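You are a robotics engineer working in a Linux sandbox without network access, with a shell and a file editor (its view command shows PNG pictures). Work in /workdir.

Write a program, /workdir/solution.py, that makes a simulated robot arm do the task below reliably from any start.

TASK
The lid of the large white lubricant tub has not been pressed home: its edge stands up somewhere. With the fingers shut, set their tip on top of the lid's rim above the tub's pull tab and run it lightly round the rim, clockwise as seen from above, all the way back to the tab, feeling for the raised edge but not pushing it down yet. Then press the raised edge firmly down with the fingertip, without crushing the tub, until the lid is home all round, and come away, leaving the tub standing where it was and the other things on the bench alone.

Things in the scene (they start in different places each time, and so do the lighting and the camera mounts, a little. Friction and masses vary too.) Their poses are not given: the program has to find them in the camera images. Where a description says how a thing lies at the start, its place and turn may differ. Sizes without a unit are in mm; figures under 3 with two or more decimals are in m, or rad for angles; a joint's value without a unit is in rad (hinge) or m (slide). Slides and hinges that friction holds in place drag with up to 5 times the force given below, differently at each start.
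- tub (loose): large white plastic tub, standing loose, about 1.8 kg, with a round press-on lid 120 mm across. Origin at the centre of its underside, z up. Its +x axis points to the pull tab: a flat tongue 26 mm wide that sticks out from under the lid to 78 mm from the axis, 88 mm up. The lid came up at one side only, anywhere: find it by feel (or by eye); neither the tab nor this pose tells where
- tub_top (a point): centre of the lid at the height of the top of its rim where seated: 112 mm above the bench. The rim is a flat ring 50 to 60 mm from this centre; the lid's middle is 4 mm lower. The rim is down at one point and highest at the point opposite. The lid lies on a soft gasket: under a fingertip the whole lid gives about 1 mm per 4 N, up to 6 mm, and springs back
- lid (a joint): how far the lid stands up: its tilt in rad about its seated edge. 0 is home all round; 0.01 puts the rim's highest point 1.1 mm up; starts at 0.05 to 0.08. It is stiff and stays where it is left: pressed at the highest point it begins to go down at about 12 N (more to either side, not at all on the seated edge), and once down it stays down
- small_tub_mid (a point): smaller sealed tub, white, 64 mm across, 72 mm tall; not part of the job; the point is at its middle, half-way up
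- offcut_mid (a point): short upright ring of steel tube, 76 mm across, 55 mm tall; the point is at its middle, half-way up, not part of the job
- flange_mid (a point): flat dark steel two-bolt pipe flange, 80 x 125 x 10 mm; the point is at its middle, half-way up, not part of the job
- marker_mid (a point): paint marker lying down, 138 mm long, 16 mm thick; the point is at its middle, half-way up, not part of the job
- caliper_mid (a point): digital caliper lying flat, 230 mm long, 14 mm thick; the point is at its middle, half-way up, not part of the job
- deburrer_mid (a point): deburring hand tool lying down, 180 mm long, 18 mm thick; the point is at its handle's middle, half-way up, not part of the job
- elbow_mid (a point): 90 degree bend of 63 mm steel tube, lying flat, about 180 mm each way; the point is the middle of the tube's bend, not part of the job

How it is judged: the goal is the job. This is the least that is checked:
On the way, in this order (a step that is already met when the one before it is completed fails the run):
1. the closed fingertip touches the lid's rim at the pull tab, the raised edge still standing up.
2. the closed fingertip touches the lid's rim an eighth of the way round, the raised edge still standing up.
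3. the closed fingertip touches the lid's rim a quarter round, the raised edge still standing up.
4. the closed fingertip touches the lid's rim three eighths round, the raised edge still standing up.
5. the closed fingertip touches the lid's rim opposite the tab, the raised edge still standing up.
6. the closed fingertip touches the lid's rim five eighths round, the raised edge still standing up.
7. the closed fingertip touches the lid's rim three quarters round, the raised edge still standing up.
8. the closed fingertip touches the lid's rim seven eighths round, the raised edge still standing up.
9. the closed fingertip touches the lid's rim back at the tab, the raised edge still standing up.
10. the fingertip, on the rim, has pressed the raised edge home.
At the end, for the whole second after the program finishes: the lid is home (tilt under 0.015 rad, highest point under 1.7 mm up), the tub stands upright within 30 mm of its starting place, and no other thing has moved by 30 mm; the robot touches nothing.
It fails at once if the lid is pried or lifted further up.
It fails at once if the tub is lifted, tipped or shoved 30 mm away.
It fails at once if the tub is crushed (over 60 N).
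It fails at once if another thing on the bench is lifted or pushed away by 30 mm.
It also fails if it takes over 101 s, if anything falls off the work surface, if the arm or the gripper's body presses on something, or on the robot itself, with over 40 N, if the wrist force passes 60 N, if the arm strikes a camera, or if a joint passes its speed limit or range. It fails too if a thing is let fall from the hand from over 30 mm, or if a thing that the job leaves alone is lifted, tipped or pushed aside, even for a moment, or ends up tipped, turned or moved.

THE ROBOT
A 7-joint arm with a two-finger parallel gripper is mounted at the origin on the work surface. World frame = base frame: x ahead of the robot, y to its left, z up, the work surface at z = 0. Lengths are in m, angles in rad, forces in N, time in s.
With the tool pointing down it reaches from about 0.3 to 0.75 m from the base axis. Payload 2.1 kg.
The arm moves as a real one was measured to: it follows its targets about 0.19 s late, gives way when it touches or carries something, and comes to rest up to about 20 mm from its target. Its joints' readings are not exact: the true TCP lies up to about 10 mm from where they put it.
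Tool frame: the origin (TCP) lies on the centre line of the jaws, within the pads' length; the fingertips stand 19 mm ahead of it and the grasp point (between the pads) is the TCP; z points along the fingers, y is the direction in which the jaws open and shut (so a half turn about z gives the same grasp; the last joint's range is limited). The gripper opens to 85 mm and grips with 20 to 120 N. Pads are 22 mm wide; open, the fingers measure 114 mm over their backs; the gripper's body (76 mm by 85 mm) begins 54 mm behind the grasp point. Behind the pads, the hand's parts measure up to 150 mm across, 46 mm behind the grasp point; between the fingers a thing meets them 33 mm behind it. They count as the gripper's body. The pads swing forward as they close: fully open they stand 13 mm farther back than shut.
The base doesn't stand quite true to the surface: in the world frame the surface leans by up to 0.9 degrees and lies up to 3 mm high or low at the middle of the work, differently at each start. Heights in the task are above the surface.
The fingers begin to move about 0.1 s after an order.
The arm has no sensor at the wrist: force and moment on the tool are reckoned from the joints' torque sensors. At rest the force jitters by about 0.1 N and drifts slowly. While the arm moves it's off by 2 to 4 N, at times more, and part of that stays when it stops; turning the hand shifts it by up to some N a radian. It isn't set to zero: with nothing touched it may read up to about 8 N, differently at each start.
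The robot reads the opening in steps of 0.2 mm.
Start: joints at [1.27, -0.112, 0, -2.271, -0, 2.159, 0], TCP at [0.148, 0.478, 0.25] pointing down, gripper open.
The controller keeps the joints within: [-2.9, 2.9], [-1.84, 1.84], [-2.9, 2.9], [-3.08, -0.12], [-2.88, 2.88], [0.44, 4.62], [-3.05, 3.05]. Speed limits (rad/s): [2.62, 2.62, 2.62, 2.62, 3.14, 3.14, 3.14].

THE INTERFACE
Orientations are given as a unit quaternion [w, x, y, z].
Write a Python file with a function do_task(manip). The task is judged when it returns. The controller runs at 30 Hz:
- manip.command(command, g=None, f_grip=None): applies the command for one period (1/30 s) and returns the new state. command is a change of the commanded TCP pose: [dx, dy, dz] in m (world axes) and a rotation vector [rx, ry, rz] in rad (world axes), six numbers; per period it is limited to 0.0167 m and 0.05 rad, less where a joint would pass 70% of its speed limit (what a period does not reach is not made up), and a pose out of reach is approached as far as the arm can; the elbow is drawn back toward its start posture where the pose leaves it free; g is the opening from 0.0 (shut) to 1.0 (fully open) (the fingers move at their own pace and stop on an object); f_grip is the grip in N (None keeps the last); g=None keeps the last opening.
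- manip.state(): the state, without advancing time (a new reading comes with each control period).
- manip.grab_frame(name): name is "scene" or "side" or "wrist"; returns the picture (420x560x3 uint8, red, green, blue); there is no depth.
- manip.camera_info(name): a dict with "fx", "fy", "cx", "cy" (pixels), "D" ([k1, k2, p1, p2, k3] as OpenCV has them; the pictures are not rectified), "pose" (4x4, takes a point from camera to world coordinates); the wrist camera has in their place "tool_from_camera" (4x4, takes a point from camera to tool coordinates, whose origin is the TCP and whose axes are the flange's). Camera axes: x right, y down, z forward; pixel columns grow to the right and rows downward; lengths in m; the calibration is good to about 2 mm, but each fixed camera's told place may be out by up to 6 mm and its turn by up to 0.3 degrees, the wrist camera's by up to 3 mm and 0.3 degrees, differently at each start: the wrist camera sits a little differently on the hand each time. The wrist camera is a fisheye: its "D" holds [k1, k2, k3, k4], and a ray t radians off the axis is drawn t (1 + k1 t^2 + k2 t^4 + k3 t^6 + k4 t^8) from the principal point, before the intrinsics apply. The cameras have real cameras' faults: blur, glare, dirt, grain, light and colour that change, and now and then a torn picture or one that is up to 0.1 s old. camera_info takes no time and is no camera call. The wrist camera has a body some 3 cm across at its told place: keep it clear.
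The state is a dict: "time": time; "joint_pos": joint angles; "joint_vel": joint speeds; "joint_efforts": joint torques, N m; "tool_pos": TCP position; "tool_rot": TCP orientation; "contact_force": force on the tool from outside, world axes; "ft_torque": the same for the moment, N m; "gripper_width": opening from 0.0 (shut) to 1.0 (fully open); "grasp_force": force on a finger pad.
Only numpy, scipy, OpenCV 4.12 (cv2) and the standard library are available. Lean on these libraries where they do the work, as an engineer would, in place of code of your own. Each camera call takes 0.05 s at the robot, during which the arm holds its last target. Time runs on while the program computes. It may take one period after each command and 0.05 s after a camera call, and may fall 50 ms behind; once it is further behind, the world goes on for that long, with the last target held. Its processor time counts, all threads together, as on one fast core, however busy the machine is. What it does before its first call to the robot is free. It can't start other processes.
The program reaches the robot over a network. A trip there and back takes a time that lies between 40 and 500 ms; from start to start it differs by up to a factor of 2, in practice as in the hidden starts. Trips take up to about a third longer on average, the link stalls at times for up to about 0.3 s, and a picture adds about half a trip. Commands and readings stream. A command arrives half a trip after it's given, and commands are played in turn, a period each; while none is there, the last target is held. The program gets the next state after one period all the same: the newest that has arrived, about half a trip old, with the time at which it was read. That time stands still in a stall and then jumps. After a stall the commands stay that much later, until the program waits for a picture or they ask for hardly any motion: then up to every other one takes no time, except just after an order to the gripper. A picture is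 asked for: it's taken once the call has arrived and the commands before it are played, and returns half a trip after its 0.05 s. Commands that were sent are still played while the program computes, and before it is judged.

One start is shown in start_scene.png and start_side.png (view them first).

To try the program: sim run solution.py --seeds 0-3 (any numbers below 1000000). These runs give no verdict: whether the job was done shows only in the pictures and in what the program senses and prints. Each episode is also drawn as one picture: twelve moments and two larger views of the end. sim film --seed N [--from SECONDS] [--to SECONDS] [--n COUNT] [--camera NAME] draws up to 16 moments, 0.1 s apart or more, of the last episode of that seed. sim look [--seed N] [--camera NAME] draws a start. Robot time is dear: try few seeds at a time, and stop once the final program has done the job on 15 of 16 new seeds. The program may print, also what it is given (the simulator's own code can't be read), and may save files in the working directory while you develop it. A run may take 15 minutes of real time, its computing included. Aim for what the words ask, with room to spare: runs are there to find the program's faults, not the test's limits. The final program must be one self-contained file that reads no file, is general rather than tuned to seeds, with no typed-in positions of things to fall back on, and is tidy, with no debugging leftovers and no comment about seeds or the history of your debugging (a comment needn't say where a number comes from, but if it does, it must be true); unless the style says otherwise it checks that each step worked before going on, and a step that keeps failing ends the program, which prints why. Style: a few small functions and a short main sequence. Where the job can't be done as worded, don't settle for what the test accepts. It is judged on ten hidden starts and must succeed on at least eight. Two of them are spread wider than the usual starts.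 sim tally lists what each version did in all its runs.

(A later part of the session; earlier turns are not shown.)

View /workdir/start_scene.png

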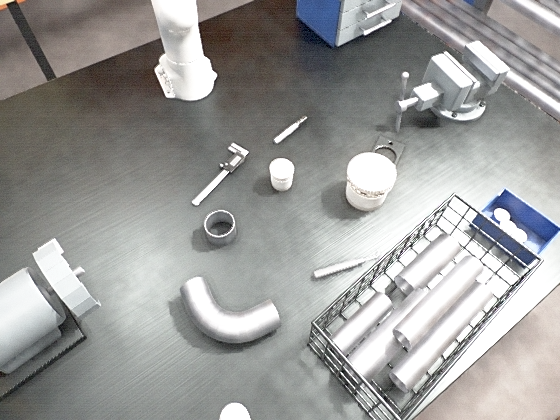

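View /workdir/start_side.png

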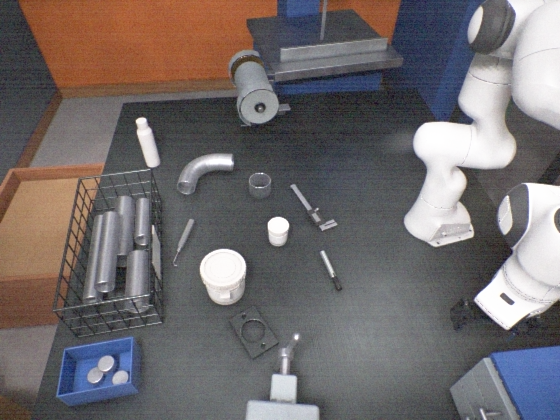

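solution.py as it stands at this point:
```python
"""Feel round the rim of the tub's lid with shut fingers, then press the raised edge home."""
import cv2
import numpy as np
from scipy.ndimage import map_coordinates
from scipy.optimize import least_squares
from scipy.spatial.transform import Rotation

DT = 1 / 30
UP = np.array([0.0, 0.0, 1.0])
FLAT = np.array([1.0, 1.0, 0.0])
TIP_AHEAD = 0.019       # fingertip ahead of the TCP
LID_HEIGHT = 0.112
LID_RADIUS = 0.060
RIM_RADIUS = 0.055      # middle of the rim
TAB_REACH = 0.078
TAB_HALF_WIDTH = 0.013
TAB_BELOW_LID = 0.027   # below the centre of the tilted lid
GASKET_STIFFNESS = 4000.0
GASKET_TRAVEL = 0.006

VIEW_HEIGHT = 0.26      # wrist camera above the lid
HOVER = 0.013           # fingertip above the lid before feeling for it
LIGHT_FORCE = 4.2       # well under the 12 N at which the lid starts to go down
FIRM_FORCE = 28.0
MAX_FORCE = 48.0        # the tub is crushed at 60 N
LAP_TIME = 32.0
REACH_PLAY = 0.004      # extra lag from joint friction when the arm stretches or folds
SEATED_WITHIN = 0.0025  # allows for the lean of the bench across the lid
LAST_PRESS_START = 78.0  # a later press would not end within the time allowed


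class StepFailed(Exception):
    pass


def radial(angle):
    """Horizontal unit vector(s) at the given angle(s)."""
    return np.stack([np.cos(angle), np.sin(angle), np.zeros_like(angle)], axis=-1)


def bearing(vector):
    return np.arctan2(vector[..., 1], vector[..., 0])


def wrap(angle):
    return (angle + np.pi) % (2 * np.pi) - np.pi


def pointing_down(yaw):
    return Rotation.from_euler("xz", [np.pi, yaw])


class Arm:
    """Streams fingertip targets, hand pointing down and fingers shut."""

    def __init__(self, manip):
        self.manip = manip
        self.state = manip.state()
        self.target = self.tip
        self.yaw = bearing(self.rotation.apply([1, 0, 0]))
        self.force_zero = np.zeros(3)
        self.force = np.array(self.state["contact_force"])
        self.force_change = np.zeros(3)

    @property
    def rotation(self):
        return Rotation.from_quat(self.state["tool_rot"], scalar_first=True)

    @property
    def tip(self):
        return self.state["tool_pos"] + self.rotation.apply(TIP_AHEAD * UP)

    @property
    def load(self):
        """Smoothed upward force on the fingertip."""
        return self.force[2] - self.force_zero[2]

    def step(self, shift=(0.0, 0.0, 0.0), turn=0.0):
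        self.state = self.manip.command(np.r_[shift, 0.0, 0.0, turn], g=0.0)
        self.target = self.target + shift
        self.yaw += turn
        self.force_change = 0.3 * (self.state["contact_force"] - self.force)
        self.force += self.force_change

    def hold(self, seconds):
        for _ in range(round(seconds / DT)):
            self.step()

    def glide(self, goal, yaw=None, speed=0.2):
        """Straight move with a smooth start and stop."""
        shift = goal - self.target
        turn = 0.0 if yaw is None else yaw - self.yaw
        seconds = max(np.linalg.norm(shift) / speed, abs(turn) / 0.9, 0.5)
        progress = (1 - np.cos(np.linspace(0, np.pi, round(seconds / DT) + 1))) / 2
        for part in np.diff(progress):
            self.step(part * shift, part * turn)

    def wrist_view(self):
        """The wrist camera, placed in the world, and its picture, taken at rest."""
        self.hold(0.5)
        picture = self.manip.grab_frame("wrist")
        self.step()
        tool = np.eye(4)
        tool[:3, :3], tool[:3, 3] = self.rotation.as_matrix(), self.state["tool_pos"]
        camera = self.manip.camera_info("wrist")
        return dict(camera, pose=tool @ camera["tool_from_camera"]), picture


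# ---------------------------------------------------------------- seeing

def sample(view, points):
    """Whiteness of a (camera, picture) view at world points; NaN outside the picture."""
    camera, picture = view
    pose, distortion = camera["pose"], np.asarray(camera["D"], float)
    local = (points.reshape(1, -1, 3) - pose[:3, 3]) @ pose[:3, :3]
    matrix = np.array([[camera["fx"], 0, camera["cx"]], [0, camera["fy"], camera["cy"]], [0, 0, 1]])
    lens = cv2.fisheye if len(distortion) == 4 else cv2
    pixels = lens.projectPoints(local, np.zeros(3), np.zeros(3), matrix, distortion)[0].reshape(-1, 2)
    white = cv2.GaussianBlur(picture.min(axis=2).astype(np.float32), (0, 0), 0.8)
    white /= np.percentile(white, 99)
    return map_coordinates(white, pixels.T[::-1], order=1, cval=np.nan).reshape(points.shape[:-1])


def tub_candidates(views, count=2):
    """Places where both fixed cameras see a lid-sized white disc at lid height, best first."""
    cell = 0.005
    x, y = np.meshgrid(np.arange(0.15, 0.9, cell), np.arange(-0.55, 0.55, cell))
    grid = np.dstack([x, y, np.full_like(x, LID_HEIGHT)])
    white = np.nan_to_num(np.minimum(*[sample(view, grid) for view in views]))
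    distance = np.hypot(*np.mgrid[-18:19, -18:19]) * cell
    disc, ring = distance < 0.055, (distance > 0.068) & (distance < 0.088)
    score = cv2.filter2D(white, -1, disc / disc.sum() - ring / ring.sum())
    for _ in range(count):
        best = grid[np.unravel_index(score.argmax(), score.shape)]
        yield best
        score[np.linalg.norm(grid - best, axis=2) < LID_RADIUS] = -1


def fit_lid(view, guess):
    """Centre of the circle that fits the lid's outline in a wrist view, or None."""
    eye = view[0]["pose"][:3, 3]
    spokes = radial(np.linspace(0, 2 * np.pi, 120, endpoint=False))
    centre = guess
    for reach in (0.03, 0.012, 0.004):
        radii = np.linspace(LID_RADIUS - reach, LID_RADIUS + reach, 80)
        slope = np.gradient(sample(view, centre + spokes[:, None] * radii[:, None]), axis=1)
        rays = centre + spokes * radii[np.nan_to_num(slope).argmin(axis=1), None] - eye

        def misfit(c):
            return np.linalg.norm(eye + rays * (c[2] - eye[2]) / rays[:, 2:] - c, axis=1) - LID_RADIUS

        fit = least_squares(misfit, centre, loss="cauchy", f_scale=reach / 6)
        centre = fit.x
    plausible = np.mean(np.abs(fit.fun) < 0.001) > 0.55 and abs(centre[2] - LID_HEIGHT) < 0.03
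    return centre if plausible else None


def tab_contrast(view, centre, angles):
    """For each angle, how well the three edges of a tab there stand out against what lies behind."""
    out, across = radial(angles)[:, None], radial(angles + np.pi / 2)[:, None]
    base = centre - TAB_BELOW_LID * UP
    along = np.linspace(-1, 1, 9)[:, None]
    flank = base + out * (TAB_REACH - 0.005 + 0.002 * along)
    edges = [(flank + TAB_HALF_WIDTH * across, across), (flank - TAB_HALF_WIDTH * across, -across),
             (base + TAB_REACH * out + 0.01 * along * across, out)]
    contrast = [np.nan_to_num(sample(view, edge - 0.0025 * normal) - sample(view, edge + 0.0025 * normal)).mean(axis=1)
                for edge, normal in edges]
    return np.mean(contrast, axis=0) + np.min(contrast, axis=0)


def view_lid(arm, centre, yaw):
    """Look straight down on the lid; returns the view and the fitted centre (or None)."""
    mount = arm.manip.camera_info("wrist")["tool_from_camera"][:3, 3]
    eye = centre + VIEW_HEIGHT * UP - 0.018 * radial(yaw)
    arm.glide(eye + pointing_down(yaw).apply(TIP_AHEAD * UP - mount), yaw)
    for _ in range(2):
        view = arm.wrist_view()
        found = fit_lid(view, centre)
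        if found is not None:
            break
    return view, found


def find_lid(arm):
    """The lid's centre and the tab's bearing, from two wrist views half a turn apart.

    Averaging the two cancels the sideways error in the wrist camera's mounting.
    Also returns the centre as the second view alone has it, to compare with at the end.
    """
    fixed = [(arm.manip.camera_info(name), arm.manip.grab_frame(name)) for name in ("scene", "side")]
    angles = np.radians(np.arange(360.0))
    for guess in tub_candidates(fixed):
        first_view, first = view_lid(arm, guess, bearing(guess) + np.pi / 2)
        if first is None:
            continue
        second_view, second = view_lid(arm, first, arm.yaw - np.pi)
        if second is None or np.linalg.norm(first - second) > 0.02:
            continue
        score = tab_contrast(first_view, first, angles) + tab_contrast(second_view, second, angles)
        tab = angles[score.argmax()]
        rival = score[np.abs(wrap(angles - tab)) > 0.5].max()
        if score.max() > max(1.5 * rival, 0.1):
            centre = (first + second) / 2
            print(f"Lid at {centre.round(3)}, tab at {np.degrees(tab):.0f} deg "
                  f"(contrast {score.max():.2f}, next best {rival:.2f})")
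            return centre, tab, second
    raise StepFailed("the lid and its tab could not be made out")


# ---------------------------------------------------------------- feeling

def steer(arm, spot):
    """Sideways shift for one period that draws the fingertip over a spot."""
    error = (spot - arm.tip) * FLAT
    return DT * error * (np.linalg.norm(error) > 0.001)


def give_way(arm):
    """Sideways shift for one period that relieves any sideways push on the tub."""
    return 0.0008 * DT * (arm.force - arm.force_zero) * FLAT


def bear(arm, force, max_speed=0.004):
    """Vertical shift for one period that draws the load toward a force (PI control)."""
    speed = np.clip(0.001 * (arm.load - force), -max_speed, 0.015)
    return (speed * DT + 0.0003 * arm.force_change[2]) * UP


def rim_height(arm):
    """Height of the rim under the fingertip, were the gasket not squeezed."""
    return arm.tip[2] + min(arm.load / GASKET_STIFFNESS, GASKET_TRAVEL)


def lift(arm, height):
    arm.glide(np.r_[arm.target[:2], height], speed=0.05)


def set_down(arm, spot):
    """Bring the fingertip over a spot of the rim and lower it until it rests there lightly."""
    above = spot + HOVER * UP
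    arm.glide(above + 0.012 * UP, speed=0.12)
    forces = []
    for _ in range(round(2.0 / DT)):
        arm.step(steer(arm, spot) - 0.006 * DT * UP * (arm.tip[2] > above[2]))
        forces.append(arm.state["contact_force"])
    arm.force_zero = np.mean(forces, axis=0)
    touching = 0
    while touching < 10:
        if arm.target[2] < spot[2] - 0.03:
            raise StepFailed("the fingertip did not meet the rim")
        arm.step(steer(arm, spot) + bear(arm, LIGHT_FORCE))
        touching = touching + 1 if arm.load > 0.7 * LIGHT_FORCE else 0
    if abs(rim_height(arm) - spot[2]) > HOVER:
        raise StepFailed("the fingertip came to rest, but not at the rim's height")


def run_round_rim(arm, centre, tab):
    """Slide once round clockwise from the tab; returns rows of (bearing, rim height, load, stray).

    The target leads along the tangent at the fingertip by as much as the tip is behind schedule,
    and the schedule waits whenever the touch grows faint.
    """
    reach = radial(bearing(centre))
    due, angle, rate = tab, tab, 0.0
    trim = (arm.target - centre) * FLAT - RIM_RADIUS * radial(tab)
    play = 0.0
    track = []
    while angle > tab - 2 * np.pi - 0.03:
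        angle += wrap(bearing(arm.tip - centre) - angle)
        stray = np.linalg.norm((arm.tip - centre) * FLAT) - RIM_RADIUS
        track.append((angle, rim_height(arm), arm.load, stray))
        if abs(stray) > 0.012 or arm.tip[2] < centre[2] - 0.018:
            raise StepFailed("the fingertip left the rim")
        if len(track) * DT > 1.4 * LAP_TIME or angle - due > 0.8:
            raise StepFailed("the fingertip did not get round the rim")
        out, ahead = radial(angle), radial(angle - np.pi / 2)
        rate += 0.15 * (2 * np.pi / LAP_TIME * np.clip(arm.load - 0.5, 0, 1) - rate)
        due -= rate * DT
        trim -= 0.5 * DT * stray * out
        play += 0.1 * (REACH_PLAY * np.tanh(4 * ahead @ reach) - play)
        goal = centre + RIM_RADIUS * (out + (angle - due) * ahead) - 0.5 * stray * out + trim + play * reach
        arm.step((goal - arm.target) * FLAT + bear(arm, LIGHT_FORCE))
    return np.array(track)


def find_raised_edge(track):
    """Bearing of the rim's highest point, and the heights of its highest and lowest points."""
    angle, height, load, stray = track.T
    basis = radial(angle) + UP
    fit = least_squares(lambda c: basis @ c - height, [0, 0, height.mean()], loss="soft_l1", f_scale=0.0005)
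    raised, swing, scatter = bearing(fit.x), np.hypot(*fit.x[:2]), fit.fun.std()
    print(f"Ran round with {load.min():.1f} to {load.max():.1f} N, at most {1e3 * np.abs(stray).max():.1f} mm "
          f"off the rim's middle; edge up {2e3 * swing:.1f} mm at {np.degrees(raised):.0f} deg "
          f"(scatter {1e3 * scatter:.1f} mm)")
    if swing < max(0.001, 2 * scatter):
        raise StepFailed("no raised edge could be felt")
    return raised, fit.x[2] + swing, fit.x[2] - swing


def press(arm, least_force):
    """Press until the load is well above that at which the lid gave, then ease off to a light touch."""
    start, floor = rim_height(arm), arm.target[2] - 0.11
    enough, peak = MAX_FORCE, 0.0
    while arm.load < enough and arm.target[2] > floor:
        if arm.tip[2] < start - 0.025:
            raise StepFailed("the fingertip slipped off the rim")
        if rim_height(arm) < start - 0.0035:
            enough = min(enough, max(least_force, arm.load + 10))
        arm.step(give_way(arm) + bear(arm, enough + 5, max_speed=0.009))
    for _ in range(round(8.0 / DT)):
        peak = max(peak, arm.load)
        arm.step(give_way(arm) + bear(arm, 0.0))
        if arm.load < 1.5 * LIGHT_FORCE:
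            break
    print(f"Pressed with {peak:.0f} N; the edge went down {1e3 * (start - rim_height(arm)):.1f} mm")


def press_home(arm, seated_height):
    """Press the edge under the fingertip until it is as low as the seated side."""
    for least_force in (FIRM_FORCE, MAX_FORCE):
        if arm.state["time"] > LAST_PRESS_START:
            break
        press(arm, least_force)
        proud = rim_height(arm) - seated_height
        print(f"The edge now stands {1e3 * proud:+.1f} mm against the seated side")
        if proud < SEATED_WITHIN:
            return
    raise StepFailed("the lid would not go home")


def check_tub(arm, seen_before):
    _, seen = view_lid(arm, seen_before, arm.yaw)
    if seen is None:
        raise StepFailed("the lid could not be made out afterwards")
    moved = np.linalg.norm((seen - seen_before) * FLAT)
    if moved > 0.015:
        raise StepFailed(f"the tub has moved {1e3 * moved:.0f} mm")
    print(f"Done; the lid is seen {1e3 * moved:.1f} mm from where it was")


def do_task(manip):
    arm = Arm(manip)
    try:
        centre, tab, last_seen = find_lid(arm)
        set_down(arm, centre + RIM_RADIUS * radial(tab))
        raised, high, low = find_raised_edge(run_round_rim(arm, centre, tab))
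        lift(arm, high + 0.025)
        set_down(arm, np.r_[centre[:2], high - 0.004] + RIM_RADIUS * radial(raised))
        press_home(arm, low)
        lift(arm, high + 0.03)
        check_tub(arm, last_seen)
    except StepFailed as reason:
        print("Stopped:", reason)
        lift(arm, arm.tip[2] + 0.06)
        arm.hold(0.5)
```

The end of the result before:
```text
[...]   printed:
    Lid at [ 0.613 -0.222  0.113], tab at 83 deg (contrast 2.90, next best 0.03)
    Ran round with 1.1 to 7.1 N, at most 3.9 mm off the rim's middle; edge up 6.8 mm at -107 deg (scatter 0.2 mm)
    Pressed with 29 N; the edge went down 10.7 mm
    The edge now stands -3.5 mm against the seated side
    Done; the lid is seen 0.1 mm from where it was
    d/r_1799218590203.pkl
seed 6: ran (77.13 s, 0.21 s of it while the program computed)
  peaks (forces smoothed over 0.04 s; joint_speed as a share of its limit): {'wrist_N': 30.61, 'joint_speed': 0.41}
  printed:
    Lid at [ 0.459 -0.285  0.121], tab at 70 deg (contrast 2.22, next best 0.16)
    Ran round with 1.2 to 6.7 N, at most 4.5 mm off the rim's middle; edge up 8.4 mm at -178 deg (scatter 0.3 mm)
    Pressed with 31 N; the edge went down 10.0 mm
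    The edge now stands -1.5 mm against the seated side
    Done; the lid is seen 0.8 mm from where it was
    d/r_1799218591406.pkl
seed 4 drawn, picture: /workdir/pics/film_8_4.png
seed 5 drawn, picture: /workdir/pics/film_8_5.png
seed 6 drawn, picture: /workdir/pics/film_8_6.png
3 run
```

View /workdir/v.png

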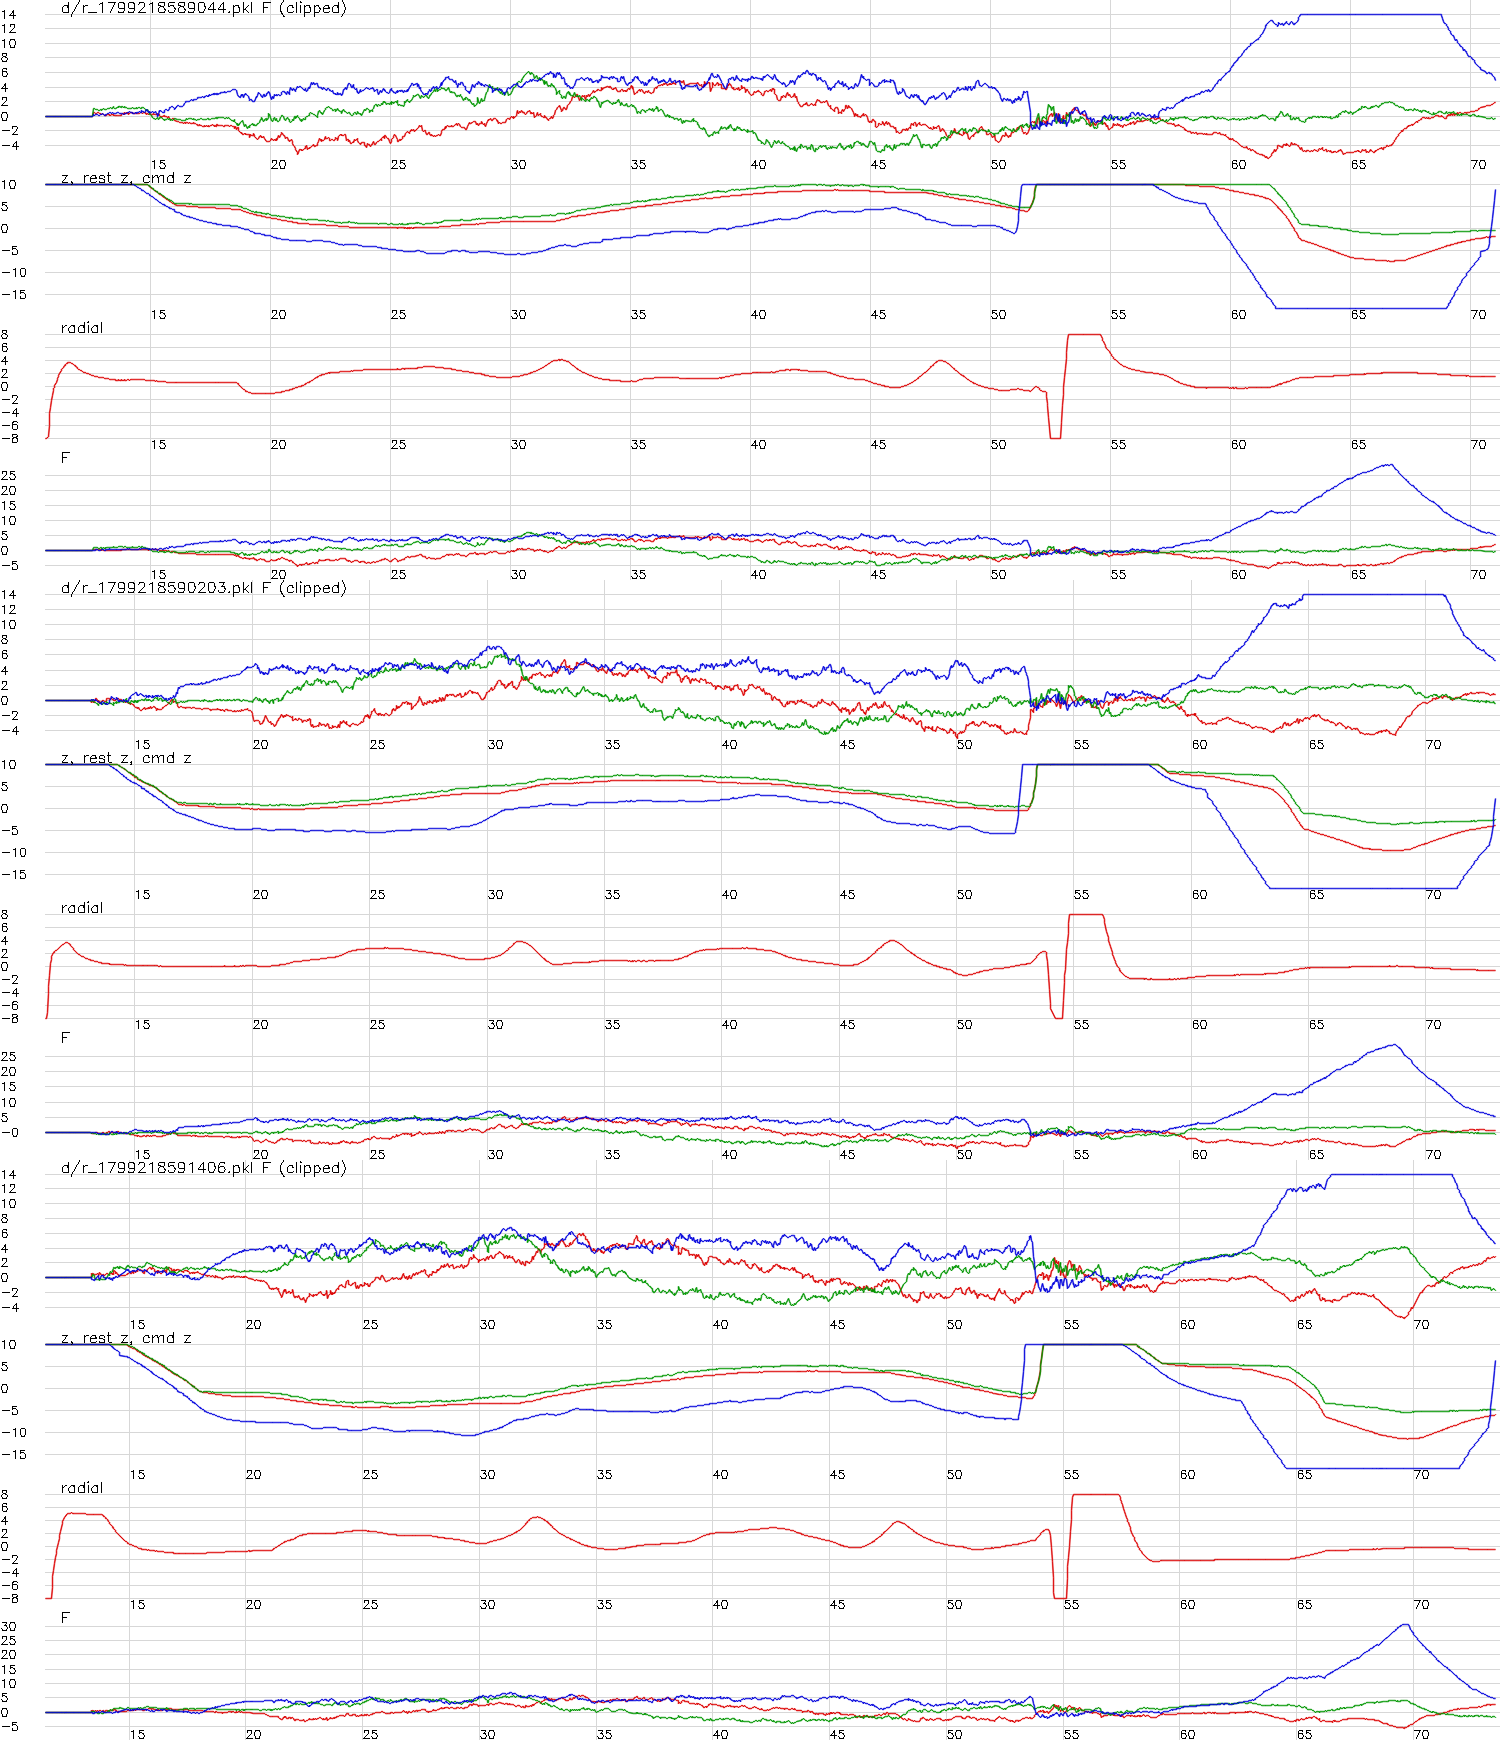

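```bash
cd /workdir; sim film --seed 4 --from 18 --to 68 --n 16 --camera wrist; sim film --seed 4 --from 10 --to 74.4 --n 4 --camera side
```

```text
picture: /workdir/pics/part_0_4.png
picture: /workdir/pics/part_1_4.png
```

View /workdir/pics/part_0_4.png

View /workdir/pics/part_1_4.png

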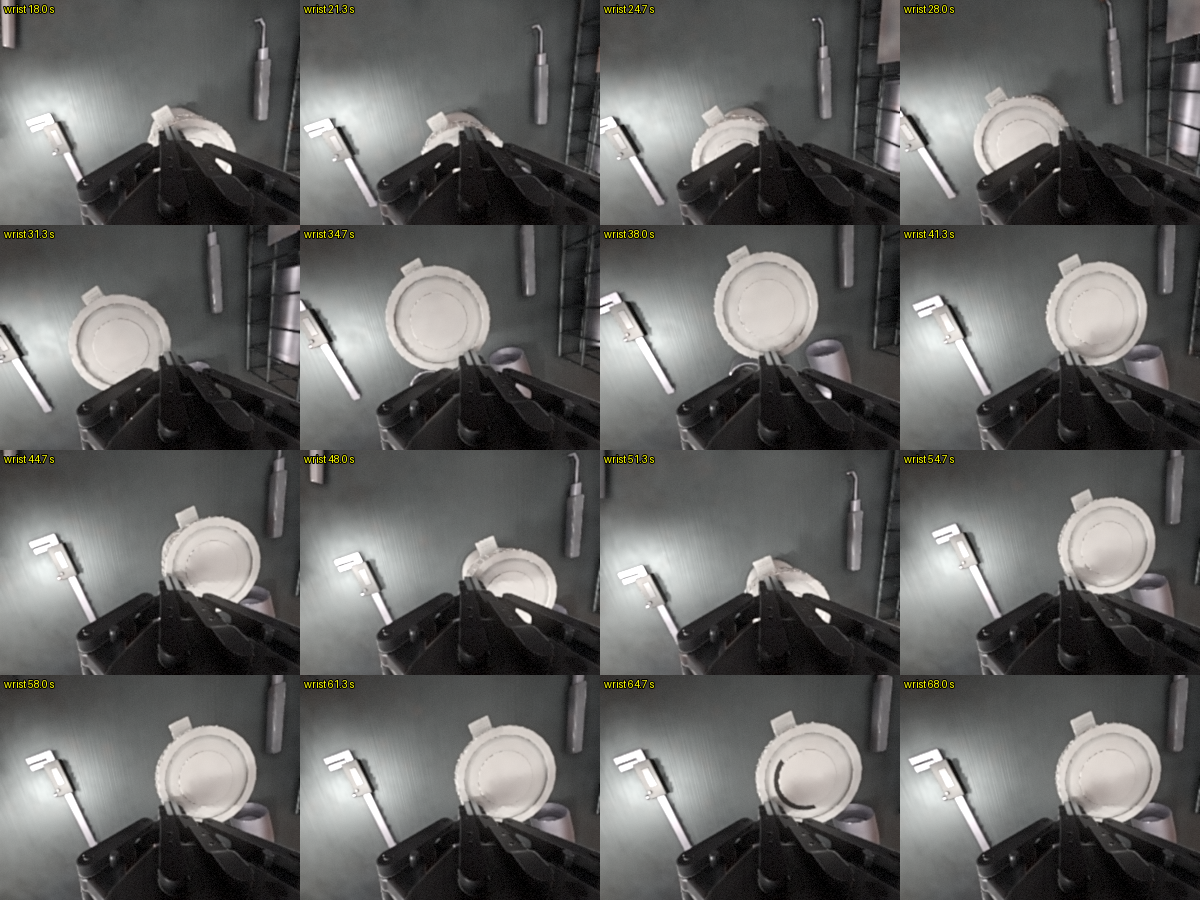

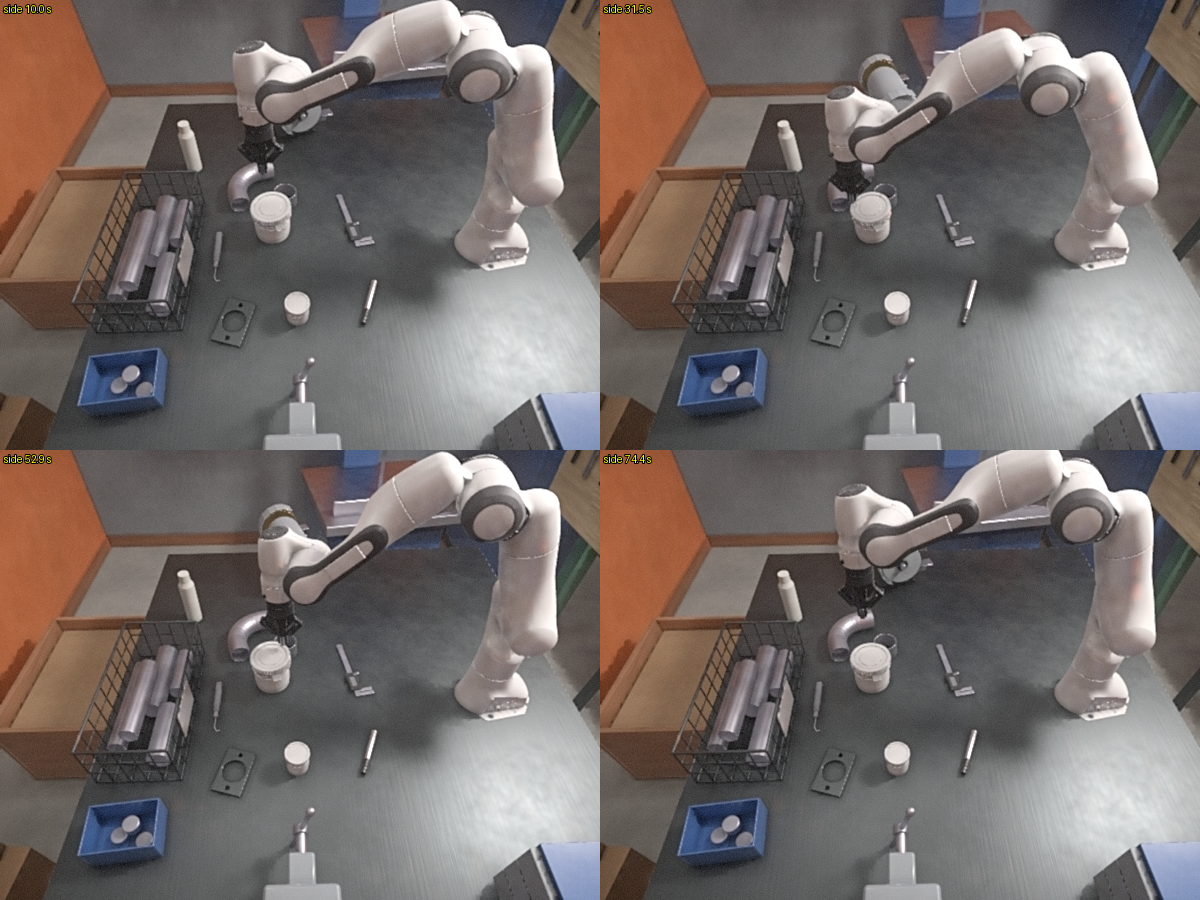

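```bash
cd /workdir; python3 - <<'E'
s=open('solution.py').read()
s=s.replace("out, ahead = radial(angle), radial(angle - np.pi / 2)","out, ahead = radial(angle), radial(angle - np.pi / 2 - ANGLE_LAG)")
s=s.replace("REACH_PLAY =","ANGLE_LAG = 0.13        # how far round the rim the tip gets before a command takes effect\nREACH_PLAY =",1)
s=s.replace("SEATED_WITHIN = 0.0025  #","SEATED_WITHIN = 0.0015  #").replace("78.0  #","76.0  #")
s=s.replace('''    for _ in range(count):
''','''    score[np.abs(np.hypot(x, y) - 0.54) > 0.26] = -1    # out of the arm's reach
    for _ in range(count):
''')
open('solution.py','w').write(s)
E
cat > t8.py <<'E'
import sys,pickle,solution
from solution import *
rng=np.random.default_rng(0); ims=[]
f2=cv2.filter2D
def spy(*a):
    global SC; r=f2(*a); SC=r.copy(); return r
cv2.filter2D=spy
x, y = np.meshgrid(np.arange(0.15, 0.9, .005), np.arange(-0.55, 0.55, .005))
for f in sys.argv[1:]:
    o=pickle.load(open(f,'rb')); fr=o['fr']; g=list(tub_candidates([(a[1],a[2]) for a in fr[:2]]))
    print(f,[(c[:2].round(2),SC[np.hypot(x-c[0],y-c[1])<.001].round(2)) for c in g], 'grab dt',round(o['log'][0]['time'],2))
    for n,ci,im,k in fr[2:4]:
        s=o['log'][k]; T=np.eye(4); T[:3,:3]=Rotation.from_quat(s['tool_rot'],scalar_first=True).as_matrix(); T[:3,3]=s['tool_pos']
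        v=(dict(ci,pose=T@ci['tool_from_camera']),im); c=fit_lid(v,g[0]); ims.append(im[::2,::2])
        if c is None: print('  NONE'); continue
        ok=[]
        for d in (.015,.025,.035):
            r=[fit_lid(v,np.r_[c[:2],.112]+d*radial(a)) for a in np.arange(8)*.785]; ok.append(sum(q is not None and np.linalg.norm(q-c)<.001 for q in r))
        print('  ',((c-g[0])*1e3).round(1),ok)
while len(ims)%6: ims.append(ims[0]*0)
cv2.imwrite('v.png',np.vstack([np.hstack(ims[i:i+6]) for i in range(0,len(ims),6)])[...,::-1])
E
cat solution.py wrap.py > dev.py && sim run dev.py --seeds 7-10;  python3 t8.py old/r_* d/r_*
```

View /workdir/v.png

```text
seed 7: ran (76.18 s, 0.28 s of it while the program computed)
  peaks (forces smoothed over 0.04 s; joint_speed as a share of its limit): {'wrist_N': 28.64, 'joint_speed': 0.41}
  printed:
    Lid at [ 0.503 -0.301  0.116], tab at 8 deg (contrast 2.29, next best 0.05)
    Ran round with 1.3 to 7.9 N, at most 3.3 mm off the rim's middle; edge up 8.4 mm at -8 deg (scatter 0.2 mm)
    Pressed with 29 N; the edge went down 9.5 mm
    The edge now stands -0.3 mm against the seated side
    Done; the lid is seen 0.3 mm from where it was
    d/r_1799218714559.pkl
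seed 8: ran (77.18 s, 0.22 s of it while the program computed)
  peaks (forces smoothed over 0.04 s; joint_speed as a share of its limit): {'wrist_N': 28.85, 'joint_speed': 0.42}
  printed:
    Lid at [0.535 0.303 0.117], tab at 240 deg (contrast 2.61, next best 0.00)
    Ran round with 2.5 to 6.7 N, at most 3.5 mm off the rim's middle; edge up 7.0 mm at 80 deg (scatter 0.1 mm)
    Pressed with 29 N; the edge went down 8.3 mm
    The edge now stands -1.5 mm against the seated side
    Done; the lid is seen 0.8 mm from where it was
    d/r_1799218715555.pkl
seed 9: ran (76.42 s, 0.27 s of it while the program computed)
  peaks (forces smoothed over 0.04 s; joint_speed as a share of its limit): {'wrist_N': 31.5, 'joint_speed': 0.41}
  printed:
    Lid at [ 0.543 -0.133  0.118], tab at 7 deg (contrast 2.31, next best 0.05)
    Ran round with 1.9 to 6.2 N, at most 2.6 mm off the rim's middle; edge up 8.2 mm at -178 deg (scatter 0.2 mm)
    Pressed with 31 N; the edge went down 10.5 mm
    The edge now stands -1.6 mm against the seated side
    Done; the lid is seen 0.8 mm from where it was
    d/r_1799218713639.pkl
seed 10: ran (76.74 s, 0.28 s of it while the program computed)
  peaks (forces smoothed over 0.04 s; joint_speed as a share of its limit): {'wrist_N': 29.7, 'joint_speed': 0.42}
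  printed:
    Lid at [ 0.606 -0.109  0.116], tab at 352 deg (contrast 1.27, next best 0.02)
    Ran round with 1.7 to 6.7 N, at most 3.3 mm off the rim's middle; edge up 8.7 mm at 84 deg (scatter 0.1 mm)
    Pressed with 31 N; the edge went down 9.9 mm
    The edge now stands -1.0 mm against the seated side
    Done; the lid is seen 0.8 mm from where it was
    d/r_1799218713784.pkl
seed 7 drawn, picture: /workdir/pics/film_12_7.png
seed 8 drawn, picture: /workdir/pics/film_12_8.png
seed 9 drawn, picture: /workdir/pics/film_12_9.png
seed 10 drawn, picture: /workdir/pics/film_12_10.png
4 run
old/r_1799218408950.pkl [(array([ 0.59, -0.03]), array([0.67], dtype=float32)), (array([ 0.58, -0.55]), array([0.15], dtype=float32))] grab dt 0.78
   [  5.6 -12.    5.1] [np.int64(8), np.int64(8), np.int64(8)]
   [  4.4 -17.7   2.1] [np.int64(8), np.int64(8), np.int64(8)]
old/r_1799218409102.pkl [(array([0.53, 0.12]), array([0.67], dtype=float32)), (array([0.6 , 0.53]), array([0.23], dtype=float32))] grab dt 0.63
   [11.5 -0.9  5.5] [np.int64(8), np.int64(8), np.int64(8)]
   [ 8.7 -3.5  3.7] [np.int64(8), np.int64(8), np.int64(7)]
d/r_1799218589044.pkl [(array([ 0.63, -0.07]), array([0.6], dtype=float32)), (array([ 0.55, -0.5 ]), array([0.17], dtype=float32))] grab dt 0.53
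   [  9.6 -12.4   6. ] [np.int64(8), np.int64(8), np.int64(8)]
   [  6.4 -13.4   4.7] [np.int64(8), np.int64(8), np.int64(8)]
d/r_1799218590203.pkl [(array([ 0.61, -0.21]), array([0.66], dtype=float32)), (array([ 0.48, -0.55]), array([0.15], dtype=float32))] grab dt 0.62
   [  3.3 -13.1   1.7] [np.int64(8), np.int64(8), np.int64(8)]
   [  2.9 -11.6   0.5] [np.int64(8), np.int64(8), np.int64(7)]
d/r_1799218591406.pkl [(array([ 0.46, -0.28]), array([0.61], dtype=float32)), (array([ 0.46, -0.22]), array([0.31], dtype=float32))] grab dt 0.65
/workdir/solution.py:152: RuntimeWarning: invalid value encountered in divide
  return np.linalg.norm(eye + rays * (c[2] - eye[2]) / rays[:, 2:] - c, axis=1) - LID_RADIUS
/workdir/solution.py:152: RuntimeWarning: divide by zero encountered in divide
  return np.linalg.norm(eye + rays * (c[2] - eye[2]) / rays[:, 2:] - c, axis=1) - LID_RADIUS
Traceback (most recent call last):
  File "/workdir/t8.py", line 18, in <module>
    r=[fit_lid(v,np.r_[c[:2],.112]+d*radial(a)) for a in np.arange(8)*.785]; ok.append(sum(q is not None and np.linalg.norm(q-c)<.001 for q in r))
       ~~~~~~~^^^^^^^^^^^^^^^^^^^^^^^^^^^^^^^^^
  File "/workdir/solution.py", line 154, in fit_lid
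    fit = least_squares(misfit, centre, loss="cauchy", f_scale=reach / 6)
ValueError: Residuals are not finite in the initial point.
```

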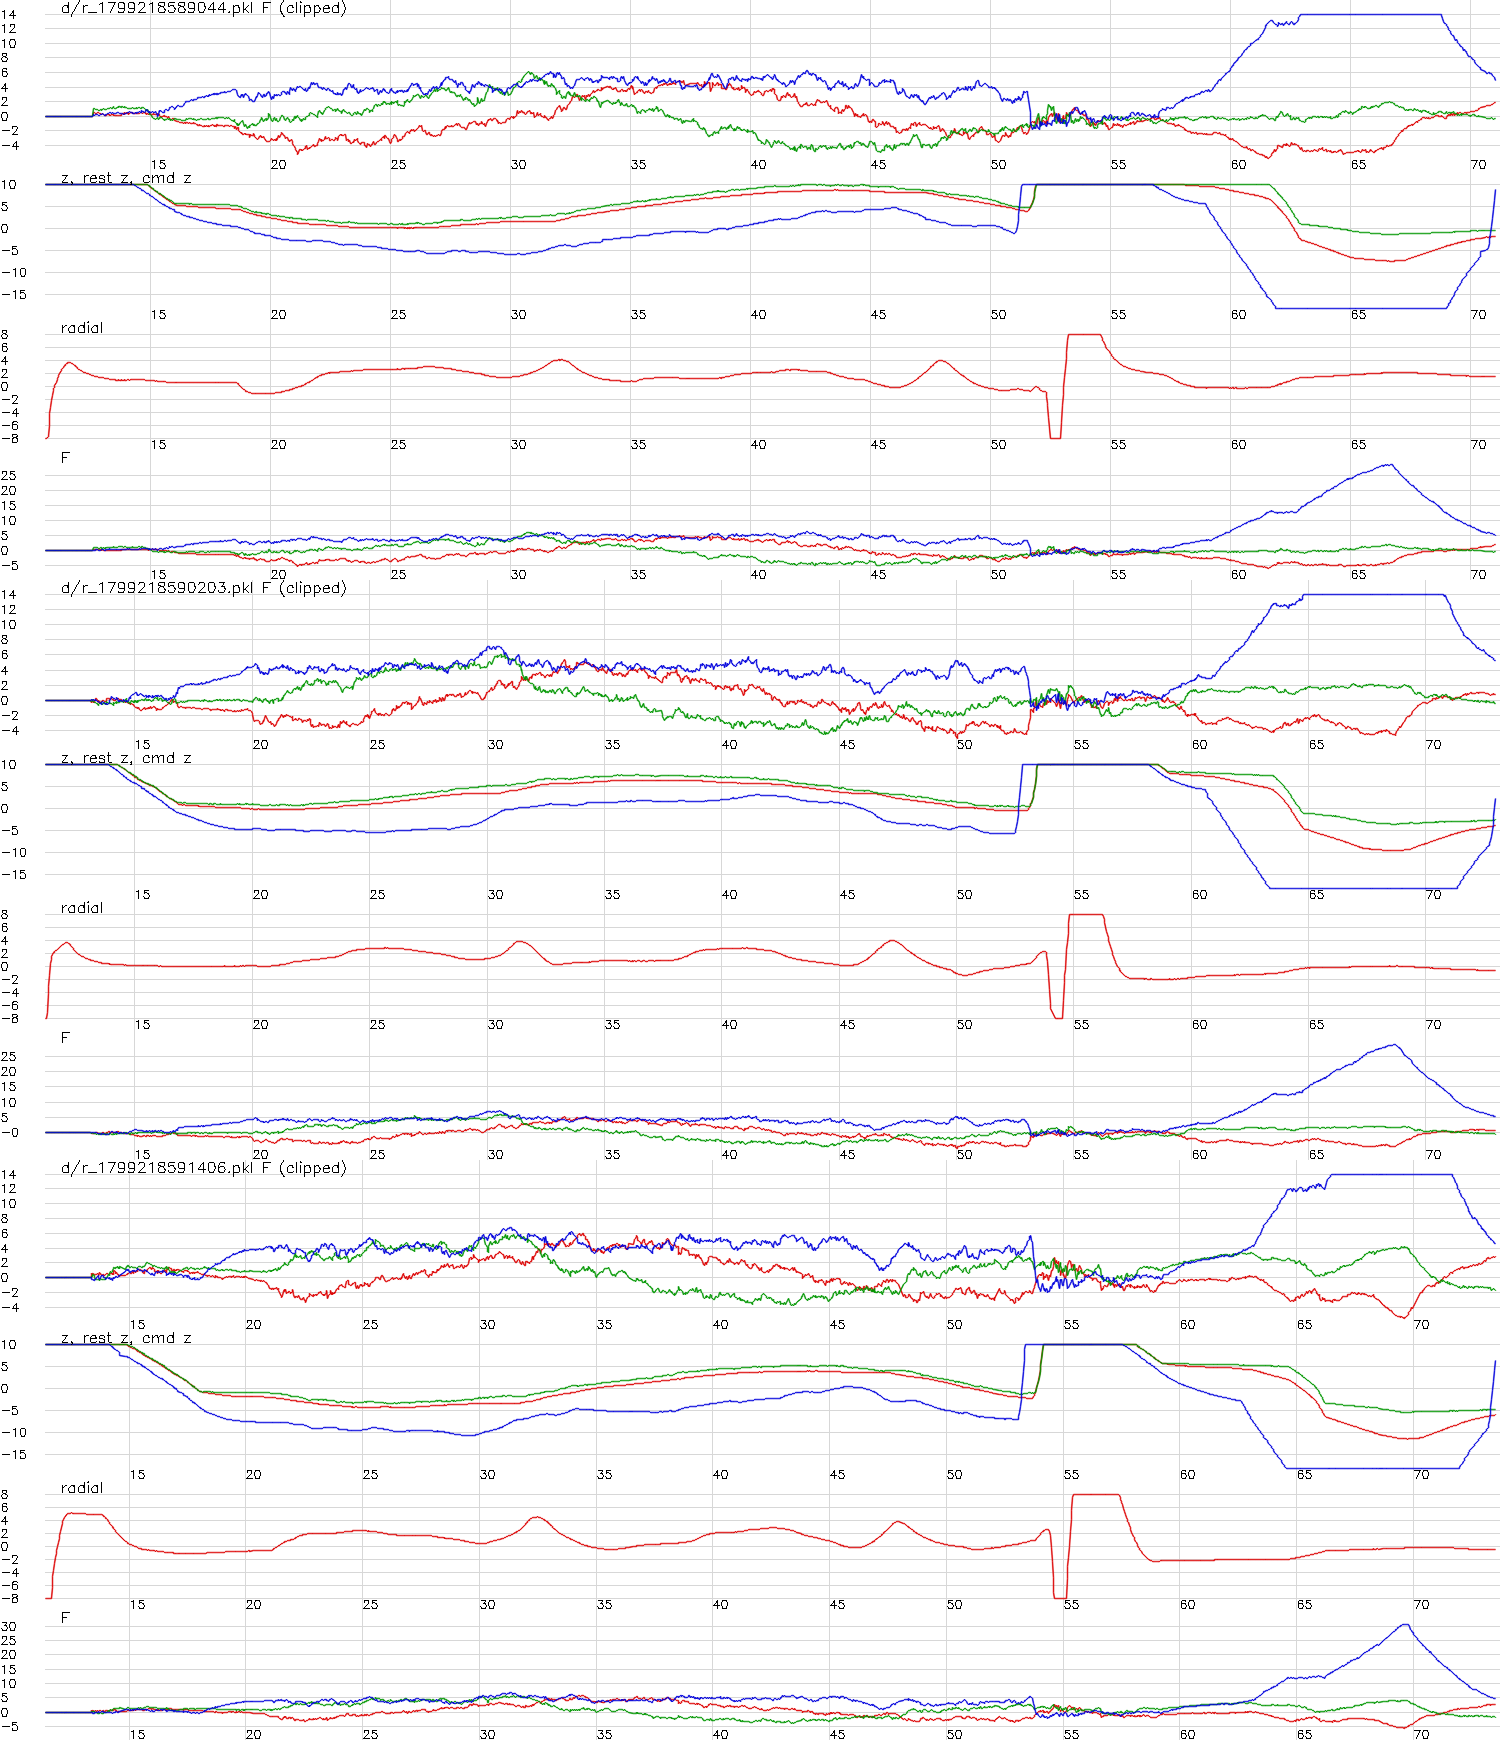

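```bash
cd /workdir; python3 - <<'E'
s=open('solution.py').read()
def rep(a,b):
    global s
    assert s.count(a)==1,a
    s=s.replace(a,b)
rep('''loss="cauchy", f_scale=reach / 6)''','''loss="cauchy", f_scale=reach / 6, bounds=(-limit + nominal, limit + nominal))'''.replace("-limit + nominal, limit + nominal","nominal - leeway, nominal + leeway").replace(" bounds","\n                            bounds"))
rep("    centre = guess\n","    nominal, leeway = np.r_[guess[:2], LID_HEIGHT], np.array([0.08, 0.08, 0.03])\n    centre = nominal\n")
rep('''    plausible = np.mean(np.abs(fit.fun) < 0.001) > 0.55 and abs(centre[2] - LID_HEIGHT) < 0.03
    return centre if plausible else None''','''    return centre if np.mean(np.abs(fit.fun) < 0.001) > 0.55 else None''')
rep("(0.03, 0.012, 0.004)","(0.03, 0.02, 0.01, 0.004)")
rep("axis=2) < LID_RADIUS] = -1","axis=2) < 1.5 * LID_RADIUS] = -1")
rep("HOVER = 0.013           # fingertip above the lid before feeling for it\n","SEEN_MARGIN = 0.018     # how far the rim may be above or below the lid's centre as seen\nFELT_MARGIN = 0.009     # the same for a rim height that has been felt\n")
rep("def set_down(arm, spot):","def set_down(arm, spot, margin):")
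rep("spot + HOVER * UP","spot + margin * UP")
rep("spot[2]) > HOVER","spot[2]) > margin")
rep("spot[2] - 0.03:","spot[2] - margin - 0.02:")
rep("radial(tab))\n        raised","radial(tab), SEEN_MARGIN)\n        raised")
rep("high - 0.004] + RIM_RADIUS * radial(raised))","high] + RIM_RADIUS * radial(raised), FELT_MARGIN)")
rep("arm.tip[2] < centre[2] - 0.018","arm.tip[2] < centre[2] - SEEN_MARGIN")
rep('''        if len(track) * DT > 1.4''','''        if len(track) * DT > 1.4''')
open('solution.py','w').write(s)
E
sed -i 's/ok.append(sum(\(.*\)))$/ok.append(int(sum(\1)))/' t8.py; python3 t8.py old/r_* d/r_*
```

View /workdir/v.png

```text
old/r_1799218408950.pkl [(array([ 0.59, -0.03]), array([0.67], dtype=float32)), (array([ 0.58, -0.55]), array([0.15], dtype=float32))] grab dt 0.78
   [  5.6 -12.    5.1] [8, 8, 8]
   [  4.4 -17.7   2.1] [8, 8, 8]
old/r_1799218409102.pkl [(array([0.53, 0.12]), array([0.67], dtype=float32)), (array([0.6 , 0.53]), array([0.23], dtype=float32))] grab dt 0.63
   [11.5 -0.9  5.5] [8, 8, 8]
   [ 8.7 -3.5  3.7] [8, 8, 7]
d/r_1799218589044.pkl [(array([ 0.63, -0.07]), array([0.6], dtype=float32)), (array([ 0.55, -0.5 ]), array([0.17], dtype=float32))] grab dt 0.53
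   [  9.6 -12.4   6. ] [8, 8, 8]
   [  6.4 -13.4   4.7] [8, 8, 8]
d/r_1799218590203.pkl [(array([ 0.61, -0.21]), array([0.66], dtype=float32)), (array([ 0.48, -0.55]), array([0.15], dtype=float32))] grab dt 0.62
   [  3.3 -13.1   1.7] [8, 8, 8]
   [  2.9 -11.6   0.5] [8, 8, 8]
d/r_1799218591406.pkl [(array([ 0.46, -0.28]), array([0.61], dtype=float32)), (array([ 0.47, -0.18]), array([0.29], dtype=float32))] grab dt 0.65
   [ 5.8 -4.7  9.9] [8, 8, 8]
   [ 3.1 -6.1  8.4] [8, 8, 8]
d/r_1799218713639.pkl [(array([ 0.54, -0.11]), array([0.6], dtype=float32)), (array([ 0.47, -0.55]), array([0.26], dtype=float32))] grab dt 0.64
   [  8.6 -17.8   6.6] [8, 8, 8]
   [  7.8 -18.6   4.4] [8, 8, 8]
d/r_1799218713784.pkl [(array([ 0.6 , -0.09]), array([0.55], dtype=float32)), (array([ 0.52, -0.55]), array([0.21], dtype=float32))] grab dt 0.73
   [  9.6 -11.8   5.4] [8, 8, 8]
   [  1.9 -15.8   2.4] [8, 8, 7]
d/r_1799218714559.pkl [(array([ 0.5 , -0.29]), array([0.55], dtype=float32)), (array([0.55, 0.5 ]), array([0.2], dtype=float32))] grab dt 0.88
   [  6.  -11.2   5. ] [8, 8, 8]
   [  1.  -11.3   2.3] [8, 8, 8]
d/r_1799218715555.pkl [(array([0.53, 0.3 ]), array([0.64], dtype=float32)), (array([ 0.53, -0.55]), array([0.23], dtype=float32))] grab dt 0.89
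   [5.9 4.7 6.7] [8, 8, 8]
   [4.3 0.7 3.3] [8, 8, 8]
```

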